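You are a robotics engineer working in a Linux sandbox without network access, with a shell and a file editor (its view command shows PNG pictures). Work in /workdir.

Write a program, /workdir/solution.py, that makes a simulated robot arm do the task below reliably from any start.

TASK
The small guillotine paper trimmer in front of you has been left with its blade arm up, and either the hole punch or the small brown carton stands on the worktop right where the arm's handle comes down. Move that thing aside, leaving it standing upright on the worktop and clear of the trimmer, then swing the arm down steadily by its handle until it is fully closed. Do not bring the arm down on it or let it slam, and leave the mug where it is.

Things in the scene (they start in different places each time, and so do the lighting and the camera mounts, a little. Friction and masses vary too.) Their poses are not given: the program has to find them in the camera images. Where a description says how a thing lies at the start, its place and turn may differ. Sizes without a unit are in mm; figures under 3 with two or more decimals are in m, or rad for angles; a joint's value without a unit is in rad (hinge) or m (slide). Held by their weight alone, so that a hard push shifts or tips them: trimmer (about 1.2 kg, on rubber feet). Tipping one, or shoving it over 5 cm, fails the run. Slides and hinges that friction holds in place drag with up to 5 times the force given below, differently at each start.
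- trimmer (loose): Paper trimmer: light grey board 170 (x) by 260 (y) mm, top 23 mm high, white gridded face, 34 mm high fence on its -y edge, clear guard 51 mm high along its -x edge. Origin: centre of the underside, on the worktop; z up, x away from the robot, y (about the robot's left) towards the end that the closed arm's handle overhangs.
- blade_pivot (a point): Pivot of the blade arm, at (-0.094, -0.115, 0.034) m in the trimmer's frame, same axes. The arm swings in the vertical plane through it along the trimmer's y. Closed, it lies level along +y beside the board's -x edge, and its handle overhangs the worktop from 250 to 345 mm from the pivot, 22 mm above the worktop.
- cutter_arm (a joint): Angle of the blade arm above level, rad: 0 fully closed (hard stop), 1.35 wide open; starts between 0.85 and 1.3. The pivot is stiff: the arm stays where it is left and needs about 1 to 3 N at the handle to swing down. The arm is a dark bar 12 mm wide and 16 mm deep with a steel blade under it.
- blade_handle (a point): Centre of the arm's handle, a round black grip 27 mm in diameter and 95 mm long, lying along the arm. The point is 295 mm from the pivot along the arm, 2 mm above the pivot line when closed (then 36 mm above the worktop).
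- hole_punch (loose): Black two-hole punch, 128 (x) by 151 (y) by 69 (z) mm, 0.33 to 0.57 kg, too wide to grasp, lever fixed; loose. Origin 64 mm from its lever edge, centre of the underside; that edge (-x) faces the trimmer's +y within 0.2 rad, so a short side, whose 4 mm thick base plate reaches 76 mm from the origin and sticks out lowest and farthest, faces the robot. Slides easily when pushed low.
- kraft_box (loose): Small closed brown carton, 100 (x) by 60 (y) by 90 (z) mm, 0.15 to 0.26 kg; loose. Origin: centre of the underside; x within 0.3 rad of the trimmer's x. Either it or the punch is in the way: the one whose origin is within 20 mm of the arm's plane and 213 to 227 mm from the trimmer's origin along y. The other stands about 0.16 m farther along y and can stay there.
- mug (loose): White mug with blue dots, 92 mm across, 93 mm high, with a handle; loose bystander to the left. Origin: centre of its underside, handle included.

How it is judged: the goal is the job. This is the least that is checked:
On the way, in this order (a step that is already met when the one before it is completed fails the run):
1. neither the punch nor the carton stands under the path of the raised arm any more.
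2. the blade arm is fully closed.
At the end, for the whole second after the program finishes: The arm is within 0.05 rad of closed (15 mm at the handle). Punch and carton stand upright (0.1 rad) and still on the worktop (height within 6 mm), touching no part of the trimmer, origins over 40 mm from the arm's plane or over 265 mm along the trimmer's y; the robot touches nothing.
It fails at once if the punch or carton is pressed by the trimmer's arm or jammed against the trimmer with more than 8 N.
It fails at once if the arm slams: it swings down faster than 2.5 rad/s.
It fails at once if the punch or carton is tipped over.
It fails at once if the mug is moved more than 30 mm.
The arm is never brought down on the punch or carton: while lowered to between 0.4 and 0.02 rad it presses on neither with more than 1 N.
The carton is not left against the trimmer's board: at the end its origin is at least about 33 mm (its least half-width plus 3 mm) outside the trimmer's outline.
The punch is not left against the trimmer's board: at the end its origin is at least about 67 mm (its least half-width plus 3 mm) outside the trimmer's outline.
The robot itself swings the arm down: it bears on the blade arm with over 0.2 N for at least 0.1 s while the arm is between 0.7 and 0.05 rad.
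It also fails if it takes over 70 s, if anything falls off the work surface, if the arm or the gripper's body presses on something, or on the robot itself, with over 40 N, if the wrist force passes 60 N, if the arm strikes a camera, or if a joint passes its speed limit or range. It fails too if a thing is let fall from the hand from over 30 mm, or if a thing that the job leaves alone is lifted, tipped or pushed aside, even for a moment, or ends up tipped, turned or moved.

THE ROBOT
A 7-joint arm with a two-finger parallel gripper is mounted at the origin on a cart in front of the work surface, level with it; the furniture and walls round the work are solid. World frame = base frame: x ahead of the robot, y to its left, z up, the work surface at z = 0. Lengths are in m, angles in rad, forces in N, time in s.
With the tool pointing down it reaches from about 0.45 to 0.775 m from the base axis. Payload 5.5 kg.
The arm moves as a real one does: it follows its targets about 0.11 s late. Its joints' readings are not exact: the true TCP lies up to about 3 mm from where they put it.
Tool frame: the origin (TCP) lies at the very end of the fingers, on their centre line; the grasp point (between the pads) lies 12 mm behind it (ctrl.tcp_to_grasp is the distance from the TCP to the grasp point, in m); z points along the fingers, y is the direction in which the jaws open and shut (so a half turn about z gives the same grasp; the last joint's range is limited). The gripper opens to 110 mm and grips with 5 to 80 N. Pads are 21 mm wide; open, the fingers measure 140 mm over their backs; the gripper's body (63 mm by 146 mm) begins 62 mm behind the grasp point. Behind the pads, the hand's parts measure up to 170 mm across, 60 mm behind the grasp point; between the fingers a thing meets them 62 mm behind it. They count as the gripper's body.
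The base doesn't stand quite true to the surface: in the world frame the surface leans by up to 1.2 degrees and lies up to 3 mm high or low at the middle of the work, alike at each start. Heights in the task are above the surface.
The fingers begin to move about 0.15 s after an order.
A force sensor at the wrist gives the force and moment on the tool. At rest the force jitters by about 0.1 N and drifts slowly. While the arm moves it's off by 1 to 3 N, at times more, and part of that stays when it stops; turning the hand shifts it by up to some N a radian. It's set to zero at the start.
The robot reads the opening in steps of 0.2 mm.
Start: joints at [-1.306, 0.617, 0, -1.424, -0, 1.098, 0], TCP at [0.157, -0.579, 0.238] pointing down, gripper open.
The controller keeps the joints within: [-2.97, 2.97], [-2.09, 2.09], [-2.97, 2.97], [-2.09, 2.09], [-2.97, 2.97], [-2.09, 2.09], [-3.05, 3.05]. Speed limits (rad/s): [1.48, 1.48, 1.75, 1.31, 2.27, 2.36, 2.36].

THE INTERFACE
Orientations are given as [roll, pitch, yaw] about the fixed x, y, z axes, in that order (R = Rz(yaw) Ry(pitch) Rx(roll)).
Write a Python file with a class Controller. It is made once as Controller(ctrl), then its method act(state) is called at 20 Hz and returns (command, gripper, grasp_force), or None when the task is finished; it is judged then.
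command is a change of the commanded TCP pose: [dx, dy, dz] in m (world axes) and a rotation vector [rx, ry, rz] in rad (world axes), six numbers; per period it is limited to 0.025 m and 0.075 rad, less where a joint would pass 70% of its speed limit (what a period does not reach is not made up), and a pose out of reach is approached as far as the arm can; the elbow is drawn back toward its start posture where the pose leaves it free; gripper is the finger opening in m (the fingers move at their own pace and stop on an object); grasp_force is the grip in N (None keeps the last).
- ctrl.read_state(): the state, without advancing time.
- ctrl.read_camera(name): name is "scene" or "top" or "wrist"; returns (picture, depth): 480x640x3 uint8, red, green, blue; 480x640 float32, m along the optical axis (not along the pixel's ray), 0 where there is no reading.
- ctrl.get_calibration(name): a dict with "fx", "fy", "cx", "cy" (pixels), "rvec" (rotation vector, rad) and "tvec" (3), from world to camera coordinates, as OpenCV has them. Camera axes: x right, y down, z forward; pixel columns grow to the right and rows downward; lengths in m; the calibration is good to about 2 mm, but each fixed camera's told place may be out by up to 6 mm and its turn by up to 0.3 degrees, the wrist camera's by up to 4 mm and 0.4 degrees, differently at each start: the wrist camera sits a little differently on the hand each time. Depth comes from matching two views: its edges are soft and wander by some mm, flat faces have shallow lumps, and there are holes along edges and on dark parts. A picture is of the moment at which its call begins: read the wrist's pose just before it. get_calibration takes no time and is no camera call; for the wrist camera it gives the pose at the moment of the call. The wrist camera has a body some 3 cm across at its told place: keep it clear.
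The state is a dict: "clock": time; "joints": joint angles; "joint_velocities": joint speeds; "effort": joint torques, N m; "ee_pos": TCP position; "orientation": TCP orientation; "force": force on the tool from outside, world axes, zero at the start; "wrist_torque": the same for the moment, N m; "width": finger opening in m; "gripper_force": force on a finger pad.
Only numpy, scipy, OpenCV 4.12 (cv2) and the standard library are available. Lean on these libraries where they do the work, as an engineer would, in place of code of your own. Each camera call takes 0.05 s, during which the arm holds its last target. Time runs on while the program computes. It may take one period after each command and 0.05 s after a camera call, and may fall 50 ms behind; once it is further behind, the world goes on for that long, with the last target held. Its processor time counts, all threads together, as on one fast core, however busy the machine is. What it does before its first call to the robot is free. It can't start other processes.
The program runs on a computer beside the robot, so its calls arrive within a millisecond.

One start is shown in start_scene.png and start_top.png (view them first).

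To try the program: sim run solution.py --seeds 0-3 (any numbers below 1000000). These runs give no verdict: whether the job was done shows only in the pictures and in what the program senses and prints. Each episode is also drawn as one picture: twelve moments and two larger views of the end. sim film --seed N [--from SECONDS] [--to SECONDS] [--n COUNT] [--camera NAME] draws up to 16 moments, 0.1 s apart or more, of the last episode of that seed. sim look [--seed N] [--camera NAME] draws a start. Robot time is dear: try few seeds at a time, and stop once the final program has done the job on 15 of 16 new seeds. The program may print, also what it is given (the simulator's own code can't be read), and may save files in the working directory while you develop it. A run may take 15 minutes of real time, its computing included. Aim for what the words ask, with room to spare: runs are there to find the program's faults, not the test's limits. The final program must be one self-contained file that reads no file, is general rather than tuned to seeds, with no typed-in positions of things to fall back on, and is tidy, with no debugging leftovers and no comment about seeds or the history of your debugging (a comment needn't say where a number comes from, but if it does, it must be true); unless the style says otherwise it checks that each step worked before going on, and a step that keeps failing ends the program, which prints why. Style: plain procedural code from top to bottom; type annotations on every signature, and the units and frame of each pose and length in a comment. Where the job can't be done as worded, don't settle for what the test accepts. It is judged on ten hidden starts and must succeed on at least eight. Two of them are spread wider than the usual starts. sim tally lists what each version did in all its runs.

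View /workdir/start_scene.png

View /workdir/start_top.png

```bash
cd /workdir; ls -la; sim --help; sim run --help; sim look --help; sim film --help; python3 -V; nproc
```

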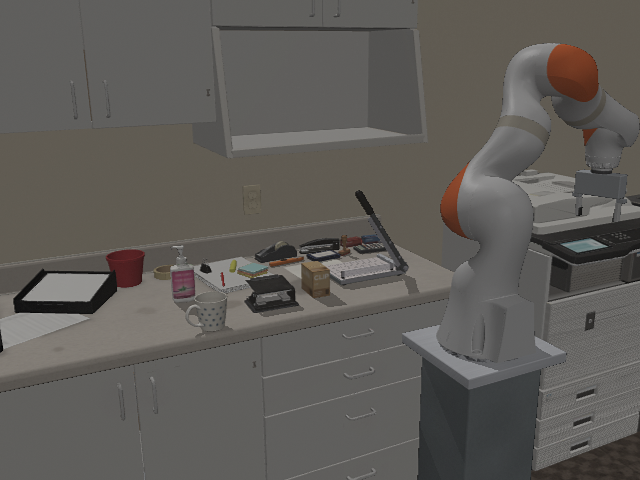

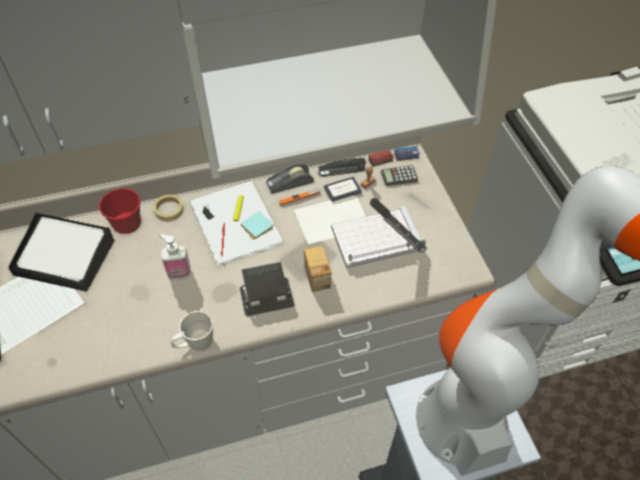

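```text
total 692
drwxr-xr-x  3 agent agent   4096 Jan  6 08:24 .
drwxr-xr-x 23 root  root    4096 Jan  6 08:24 ..
drwxr-xr-x  2 agent agent   4096 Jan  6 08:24 pics
-rw-r--r--  1 agent agent 330935 Jan  1  1970 start_scene.png
-rw-r--r--  1 agent agent 363549 Jan  1  1970 start_top.png
usage: sim [-h] {run,look,film,tally} ...

positional arguments:
  {run,look,film,tally}

options:
  -h, --help            show this help message and exit
usage: sim run [-h] [--seeds SEEDS] [--film] program

positional arguments:
  program

options:
  -h, --help     show this help message and exit
  --seeds SEEDS
  --film
usage: sim look [-h] [--seed SEED] [--camera CAMERA]

options:
  -h, --help       show this help message and exit
  --seed SEED
  --camera CAMERA
usage: sim film [-h] [--seed SEED] [--from START] [--to STOP] [--n N]
                [--camera CAMERA]

options:
  -h, --help       show this help message and exit
  --seed SEED
  --from START
  --to STOP
  --n N
  --camera CAMERA
Python 3.13.15
4
```

```bash
cd /workdir; ls pics; mkdir -p dev data; cat > dev/grab.py <<'E'
import numpy as np, pickle, time, os, glob
class Controller:
    def __init__(s, ctrl):
        s.c=ctrl
        print([a for a in dir(ctrl) if not a.startswith('_')], ctrl.tcp_to_grasp)
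    def act(s, st):
        d={'state':st}
        for n in ('scene','top','wrist'):
            cal=s.c.get_calibration(n); im,dp=s.c.read_camera(n)
            d[n]=(im,dp,cal); print(n,cal)
        print(st)
        k=len(glob.glob('/workdir/data/g*.pkl'))
        pickle.dump(d,open(f'/workdir/data/g{k}_{int(time.time()*1000)%100000}.pkl','wb'))
        return None
E
sim run dev/grab.py --seeds 0-3; ls -la data pics; python3 -c "import matplotlib" ; python3 -c "import PIL"; pip list 2>/dev/null
```

```text
seed 0: ran (1.45 s)
  peaks (forces smoothed over 0.04 s; joint_speed as a share of its limit): {'wrist_N': 0.03, 'joint_speed': 0.0}
  printed:
    ['MotionError', 'get_calibration', 'read_camera', 'read_state', 'tcp_to_grasp'] 0.0125
    scene {'fx': 633.6497561938359, 'fy': 633.6497561938359, 'cx': 325.66360633295716, 'cy': 235.55607088765737, 'rvec': array([ 1.06150067, -1.80760928,  1.33052819]), 'tvec': array([0.40222009, 0.26423983, 1.71378708])}
    top {'fx': 635.8693096554667, 'fy': 635.8693096554667, 'cx': 324.8103991123745, 'cy': 239.52918510993464, 'rvec': array([ 1.56890412, -2.1639389 ,  0.71490534]), 'tvec': array([0.3732492 , 0.46670027, 1.69259553])}
    wrist {'fx': 350.7351864676796, 'fy': 350.7351864676796, 'cx': 317.7794778675793, 'cy': 236.5102941006731, 'rvec': array([-0.40435285,  3.03851051,  0.47128056]), 'tvec': array([-0.01414436,  0.53181652,  0.56298994])}
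    {'clock': 0.0, 'joints': array([-1.30600153e+00,  6.17299239e-01,  2.90571020e-06, -1.42439896e+00,
            2.11684005e-09,  1.09829639e+00,  2.88149637e-06]), 'joint_velocities': array([-0.00276724, -0.00084538, -0.0019888 , -0.00017067,  0.00123457,
            0.00372493,  0.00043418]), 'effort': array([-2.70178542e-01, -6.00875908e+01, -6.60797296e-01,  2.47870062e+01,
           -6.55702239e-01, -9.59521475e-03,  4.25124467e-03]), 'ee_pos': array([ 0.15703551, -0.57911387,  0.23751107]), 'orientation': array([3.14159097e+00, 1.59806722e-03, 1.83559061e+00]), 'force': array([0., 0., 0.]), 'wrist_torque': array([-0.00285347, -0.00184573, -0.00429207]), 'gripper_force': 0.0, 'width': 0.110495}
seed 1: ran (1.45 s)
  peaks (forces smoothed over 0.04 s; joint_speed as a share of its limit): {'wrist_N': 0.03, 'joint_speed': 0.0}
  printed:
    ['MotionError', 'get_calibration', 'read_camera', 'read_state', 'tcp_to_grasp'] 0.0125
    scene {'fx': 633.6497561938359, 'fy': 633.6497561938359, 'cx': 325.66360633295716, 'cy': 235.55607088765737, 'rvec': array([ 1.09637603, -1.78809046,  1.33646491]), 'tvec': array([0.44265112, 0.28090141, 1.70242725])}
    top {'fx': 635.8693096554667, 'fy': 635.8693096554667, 'cx': 324.8103991123745, 'cy': 239.52918510993464, 'rvec': array([ 1.52717927, -2.20404126,  0.69524679]), 'tvec': array([0.36880654, 0.42790171, 1.69606678])}
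    wrist {'fx': 350.7351864676796, 'fy': 350.7351864676796, 'cx': 317.7794778675793, 'cy': 236.5102941006731, 'rvec': array([-0.40435285,  3.03851051,  0.47128056]), 'tvec': array([-0.01414552,  0.53181695,  0.56298778])}
    {'clock': 0.0, 'joints': array([-1.30599966e+00,  6.17300952e-01,  2.98101956e-07, -1.42440082e+00,
            5.30313578e-07,  1.09830133e+00, -8.14308394e-07]), 'joint_velocities': array([-0.0023783 ,  0.00014238,  0.00308565,  0.00213027,  0.00156843,
            0.00170604,  0.00119618]), 'effort': array([-2.69567137e-01, -6.00830413e+01, -6.58610219e-01,  2.47924217e+01,
           -6.51649665e-01, -7.84791489e-03,  4.18001283e-03]), 'ee_pos': array([ 0.15703466, -0.57911154,  0.23750938]), 'orientation': array([3.14159201e+00, 1.58954672e-03, 1.83559381e+00]), 'force': array([0., 0., 0.]), 'wrist_torque': array([ 0.00423546, -0.00969053,  0.00286704]), 'gripper_force': 0.0, 'width': 0.110495}
seed 2: ran (1.45 s)
  peaks (forces smoothed over 0.04 s; joint_speed as a share of its limit): {'wrist_N': 0.03, 'joint_speed': 0.0}
  printed:
    ['MotionError', 'get_calibration', 'read_camera', 'read_state', 'tcp_to_grasp'] 0.0125
    scene {'fx': 633.6497561938359, 'fy': 633.6497561938359, 'cx': 325.66360633295716, 'cy': 235.55607088765737, 'rvec': array([ 1.10046854, -1.79396226,  1.34184976]), 'tvec': array([0.40422465, 0.28009088, 1.71764901])}
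    top {'fx': 635.8693096554667, 'fy': 635.8693096554667, 'cx': 324.8103991123745, 'cy': 239.52918510993464, 'rvec': array([ 1.53395603, -2.18782268,  0.69169647]), 'tvec': array([0.37416628, 0.44749852, 1.71926473])}
    wrist {'fx': 350.7351864676796, 'fy': 350.7351864676796, 'cx': 317.7794778675793, 'cy': 236.5102941006731, 'rvec': array([-0.40435285,  3.03851051,  0.47128056]), 'tvec': array([-0.01414938,  0.53182015,  0.56298724])}
    {'clock': 0.0, 'joints': array([-1.30599714e+00,  6.17301016e-01,  1.50068443e-06, -1.42439914e+00,
           -1.50398864e-06,  1.09830283e+00,  4.31804284e-07]), 'joint_velocities': array([ 0.0015505 ,  0.00120358,  0.00180788, -0.0021097 ,  0.0012401 ,
            0.00034892,  0.00037401]), 'effort': array([-2.70260615e-01, -6.00872172e+01, -6.65409702e-01,  2.47869565e+01,
           -6.54455874e-01, -9.28645141e-03, -6.69683172e-04]), 'ee_pos': array([ 0.15703637, -0.57911144,  0.23750994]), 'orientation': array([-3.14159218e+00,  1.58966945e-03,  1.83559698e+00]), 'force': array([0., 0., 0.]), 'wrist_torque': array([ 0.00106668,  0.00556496, -0.00303089]), 'gripper_force': 0.0, 'width': 0.110495}
seed 3: ran (1.45 s)
  peaks (forces smoothed over 0.04 s; joint_speed as a share of its limit): {'wrist_N': 0.03, 'joint_speed': 0.0}
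  printed:
    ['MotionError', 'get_calibration', 'read_camera', 'read_state', 'tcp_to_grasp'] 0.0125
    scene {'fx': 633.6497561938359, 'fy': 633.6497561938359, 'cx': 325.66360633295716, 'cy': 235.55607088765737, 'rvec': array([ 1.1255859 , -1.77456852,  1.35765111]), 'tvec': array([0.4219789 , 0.30890894, 1.71080895])}
    top {'fx': 635.8693096554667, 'fy': 635.8693096554667, 'cx': 324.8103991123745, 'cy': 239.52918510993464, 'rvec': array([ 1.56185899, -2.17869474,  0.6975448 ]), 'tvec': array([0.36371173, 0.45800352, 1.70929767])}
    wrist {'fx': 350.7351864676796, 'fy': 350.7351864676796, 'cx': 317.7794778675793, 'cy': 236.5102941006731, 'rvec': array([-0.40435285,  3.03851051,  0.47128056]), 'tvec': array([-0.01414597,  0.53181756,  0.56298865])}
    {'clock': 0.0, 'joints': array([-1.30599896e+00,  6.17300680e-01, -3.66864978e-07, -1.42439935e+00,
            3.04687179e-06,  1.09830035e+00,  1.02140678e-06]), 'joint_velocities': array([ 1.62152636e-04,  1.72851299e-03, -3.10933150e-04, -1.49042638e-03,
           -4.84914630e-05, -1.93117225e-03,  2.71599020e-05]), 'effort': array([-2.65641758e-01, -6.00852744e+01, -6.63034495e-01,  2.47828018e+01,
           -6.54574151e-01, -6.64584807e-03,  5.12949833e-03]), 'ee_pos': array([ 0.15703558, -0.57911232,  0.23751007]), 'orientation': array([3.14159015e+00, 1.59227870e-03, 1.83559099e+00]), 'force': array([0., 0., 0.]), 'wrist_torque': array([-0.00281888, -0.00391875, -0.00599245]), 'gripper_force': 0.0, 'width': 0.110495}
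4 run
data:
total 25224
drwxr-xr-x 2 agent agent    4096 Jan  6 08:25 .
drwxr-xr-x 5 agent agent    4096 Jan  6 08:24 ..
-rw-r--r-- 1 agent agent 6452832 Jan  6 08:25 g0_6475.pkl
-rw-r--r-- 1 agent agent 6452832 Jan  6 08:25 g1_6572.pkl
-rw-r--r-- 1 agent agent 6452832 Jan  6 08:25 g2_6573.pkl
-rw-r--r-- 1 agent agent 6452832 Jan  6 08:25 g3_7181.pkl

pics:
total 8
drwxr-xr-x 2 agent agent 4096 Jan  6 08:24 .
drwxr-xr-x 5 agent agent 4096 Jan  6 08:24 ..
Traceback (most recent call last):
  File "<string>", line 1, in <module>
    import matplotlib
ModuleNotFoundError: No module named 'matplotlib'
```

```bash
cd /workdir; ls -R . | head -40; cat > dev/vis.py <<'E'
import numpy as np, cv2, pickle, glob
def cloud(im,dp,cal):
    v,u=np.mgrid[:480,:640]
    P=np.stack([(u-cal['cx'])/cal['fx']*dp,(v-cal['cy'])/cal['fy']*dp,dp],-1)
    R=cv2.Rodrigues(np.array(cal['rvec']))[0]
    return (P-cal['tvec'])@R
def ortho(P,C,x0=0.3,x1=1.1,y0=-0.55,y1=0.55,res=0.002,zmax=0.4,hs=0.15):
    P=P.reshape(-1,3);C=C.reshape(-1,3)
    m=(P[:,0]>x0)&(P[:,0]<x1)&(P[:,1]>y0)&(P[:,1]<y1)&(P[:,2]<zmax)&(P[:,2]>-0.05)
    P=P[m];C=C[m];o=np.argsort(P[:,2]);P=P[o];C=C[o]
    H=int((x1-x0)/res)+2;W=int((y1-y0)/res)+2
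    a=np.zeros((H,W,3),np.uint8);b=a.copy()
    r=((x1-P[:,0])/res).astype(int);c=((y1-P[:,1])/res).astype(int)
    col=cv2.applyColorMap(np.clip((P[:,2]+0.02)/hs*255,0,255).astype(np.uint8)[:,None],cv2.COLORMAP_TURBO)[:,0]
    a[r,c]=C[:,::-1];b[r,c]=col
    return a,b
E
cat > dev/v1.py <<'E'
import sys; sys.path.insert(0,'dev')
from vis import *
rows=[];ims=[]
for f in sorted(glob.glob('data/g*.pkl')):
    d=pickle.load(open(f,'rb'))
    im,dp,cal=d['top'];P=cloud(im,dp,cal)
    R=cv2.Rodrigues(cal['rvec'])[0];print(-R.T@cal['tvec'])
    c=d['scene'][2];R=cv2.Rodrigues(c['rvec'])[0];print(-R.T@c['tvec'])
    a,b=ortho(P[dp>0],im[dp>0],res=0.003)
    im2,dp2,cal2=d['scene'];P2=cloud(im2,dp2,cal2)
    a2,b2=ortho(P2[dp2>0],im2[dp2>0],res=0.003)
    rows.append(np.hstack([a,b,a2,b2]))
    ims.append(cv2.resize(im[130:380,140:520,::-1],None,fx=2,fy=2,interpolation=cv2.INTER_CUBIC))
cv2.imwrite('pics/o.png',np.vstack(rows))
cv2.imwrite('pics/t.png',np.vstack([np.hstack(ims[:2]),np.hstack(ims[2:])]))
c=d['wrist'][2];R=cv2.Rodrigues(c['rvec'])[0];pc=-R.T@c['tvec']
from scipy.spatial.transform import Rotation as Ro
Rt=Ro.from_euler('xyz',d['state']['orientation']).as_matrix()
print(Rt.T@(pc-d['state']['ee_pos']),Rt.T@R.T)
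cv2.imwrite('pics/w.png',d['wrist'][0][...,::-1])
E
python3 dev/v1.py
```

View /workdir/pics/o.png

View /workdir/pics/t.png

View /workdir/pics/w.png

```text
.:
data
dev
pics
start_scene.png
start_top.png

./data:
g0_6475.pkl
g1_6572.pkl
g2_6573.pkl
g3_7181.pkl

./dev:
grab.py

./pics:
[-0.49230594  0.54704819  1.63718566]
[-1.21987155  1.06312665  0.7418524 ]
[-0.49251747  0.5363886   1.63262809]
[-1.2037079   1.08149259  0.74469135]
[-0.50632357  0.52866632  1.6614075 ]
[-1.22455975  1.06276779  0.75042965]
[-0.49105956  0.52827493  1.6563629 ]
[-1.21501845  1.07441431  0.75479948]
[-0.07755272 -0.01435741 -0.13781927] [[ 2.22050976e-04  9.52539553e-01  3.04414768e-01]
 [-9.99999963e-01  1.64251789e-04  2.15477858e-04]
 [ 1.55250512e-04 -3.04414805e-01  9.52539554e-01]]
```

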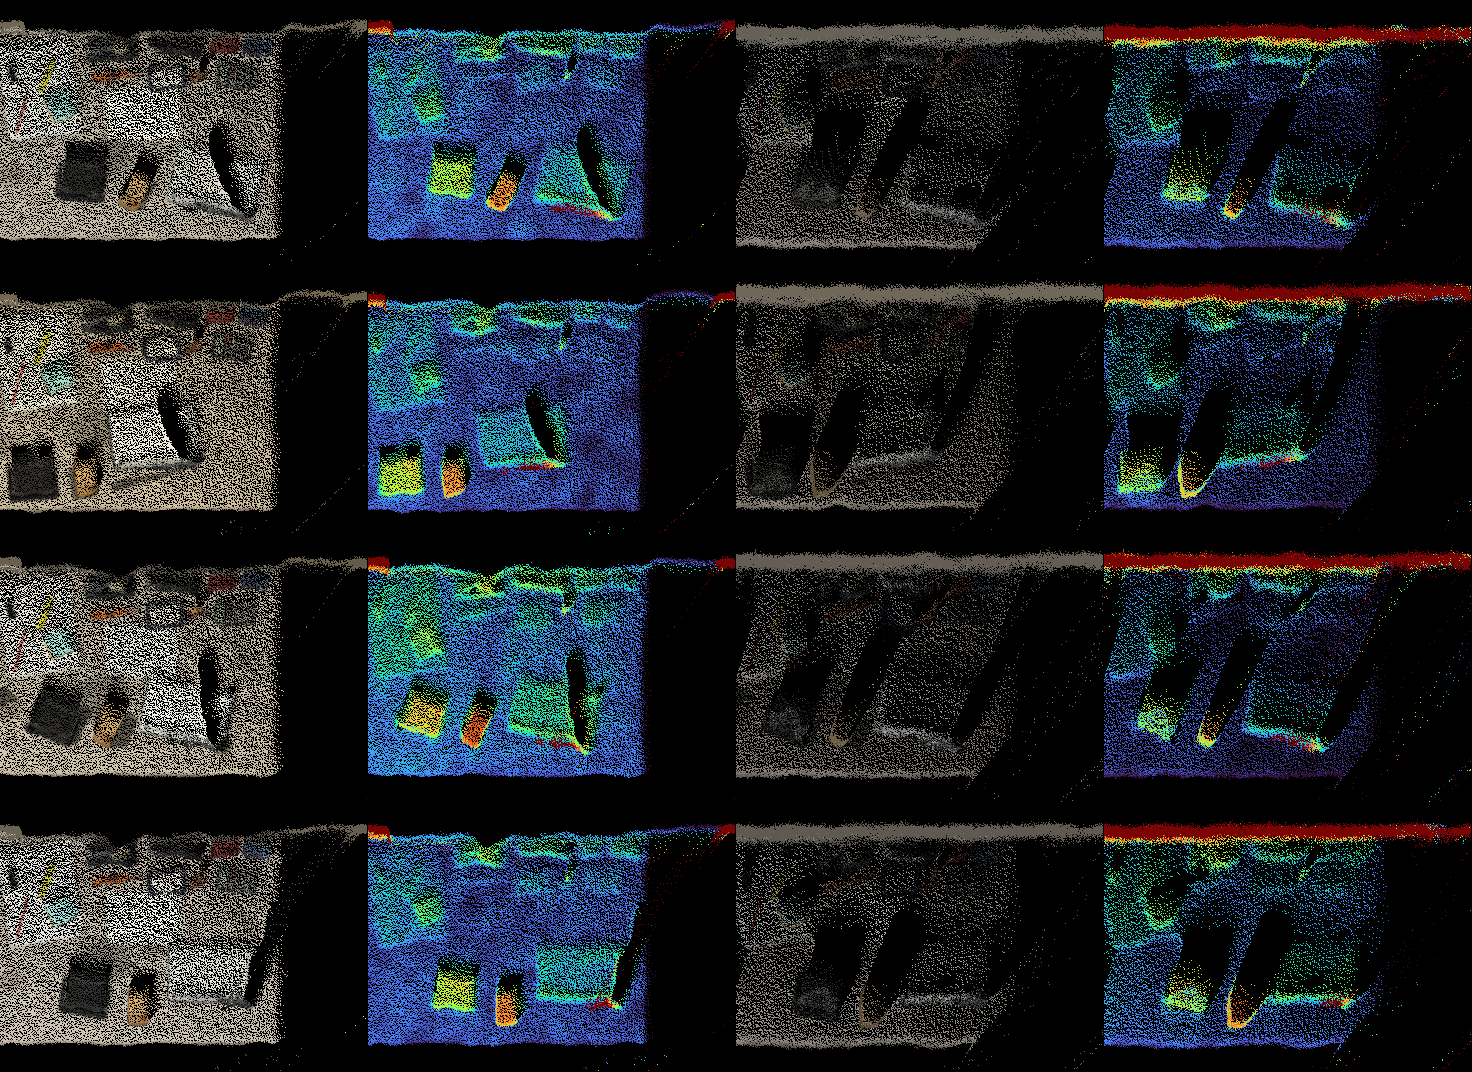

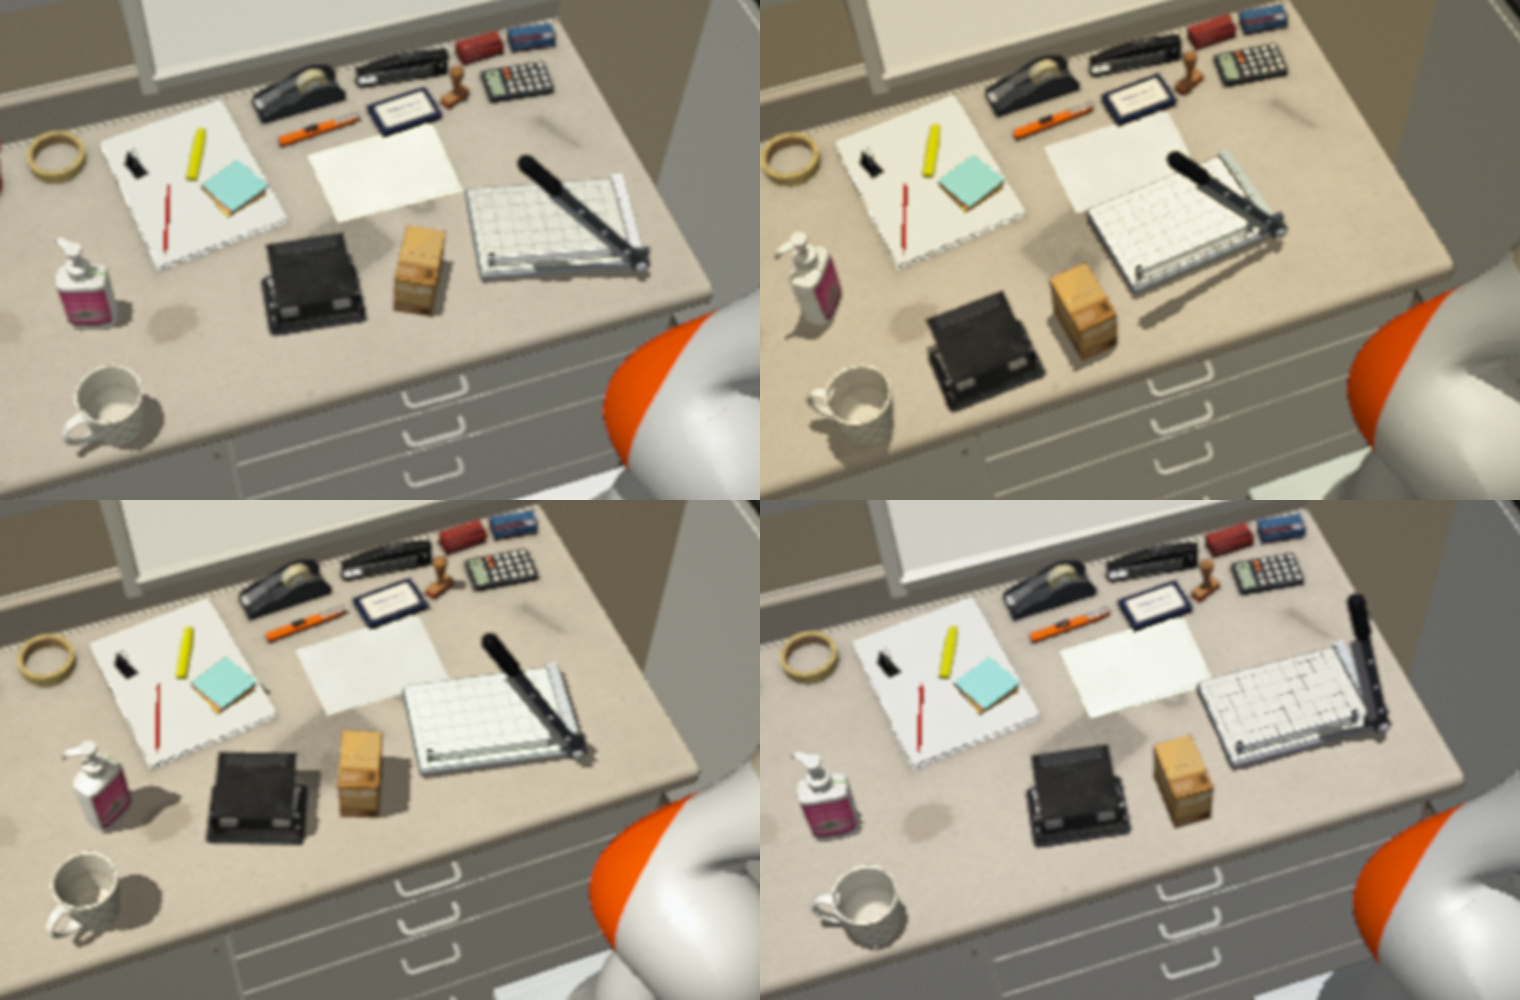

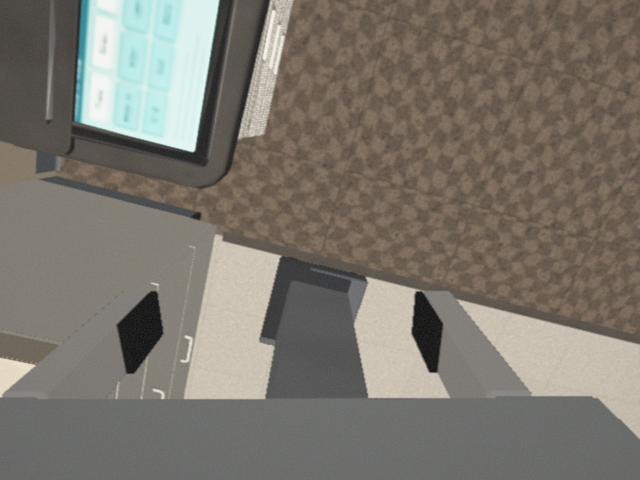

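```bash
cd /workdir; for s in 4 5 6 7 8 9 10 11 12 13 14 15; do sim look --seed $s --camera top; done; ls pics; sim tally
```

```text
picture: /workdir/pics/look_1.png
picture: /workdir/pics/look_2.png
picture: /workdir/pics/look_3.png
picture: /workdir/pics/look_4.png
picture: /workdir/pics/look_5.png
picture: /workdir/pics/look_6.png
picture: /workdir/pics/look_7.png
picture: /workdir/pics/look_8.png
picture: /workdir/pics/look_9.png
picture: /workdir/pics/look_10.png
picture: /workdir/pics/look_11.png
picture: /workdir/pics/look_12.png
look_1.png
look_10.png
look_11.png
look_12.png
look_2.png
look_3.png
look_4.png
look_5.png
look_6.png
look_7.png
look_8.png
look_9.png
o.png
t.png
w.png
version 1, dev/grab.py: 4 runs, on seeds 0-3; peak wrist force 0 N, highest fall 0 mm, largest shift of a thing to be left alone 0 mm
The program as it stands hasn't run.
```

```bash
cd /workdir; python3 -c "
import cv2,numpy as np
ims=[cv2.imread(f'pics/look_{i}.png') for i in range(1,13)]
print(ims[0].shape)
ims=[cv2.putText(cv2.resize(i[130:380,120:520],None,fx=1.25,fy=1.25),str(k+4),(5,25),0,1,(0,0,255),2) for k,i in enumerate(ims)]
cv2.imwrite('pics/t.png',np.vstack([np.hstack(ims[i:i+3]) for i in range(0,12,3)]))"
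```

View /workdir/pics/t.png

```text
(480, 640, 3)
```

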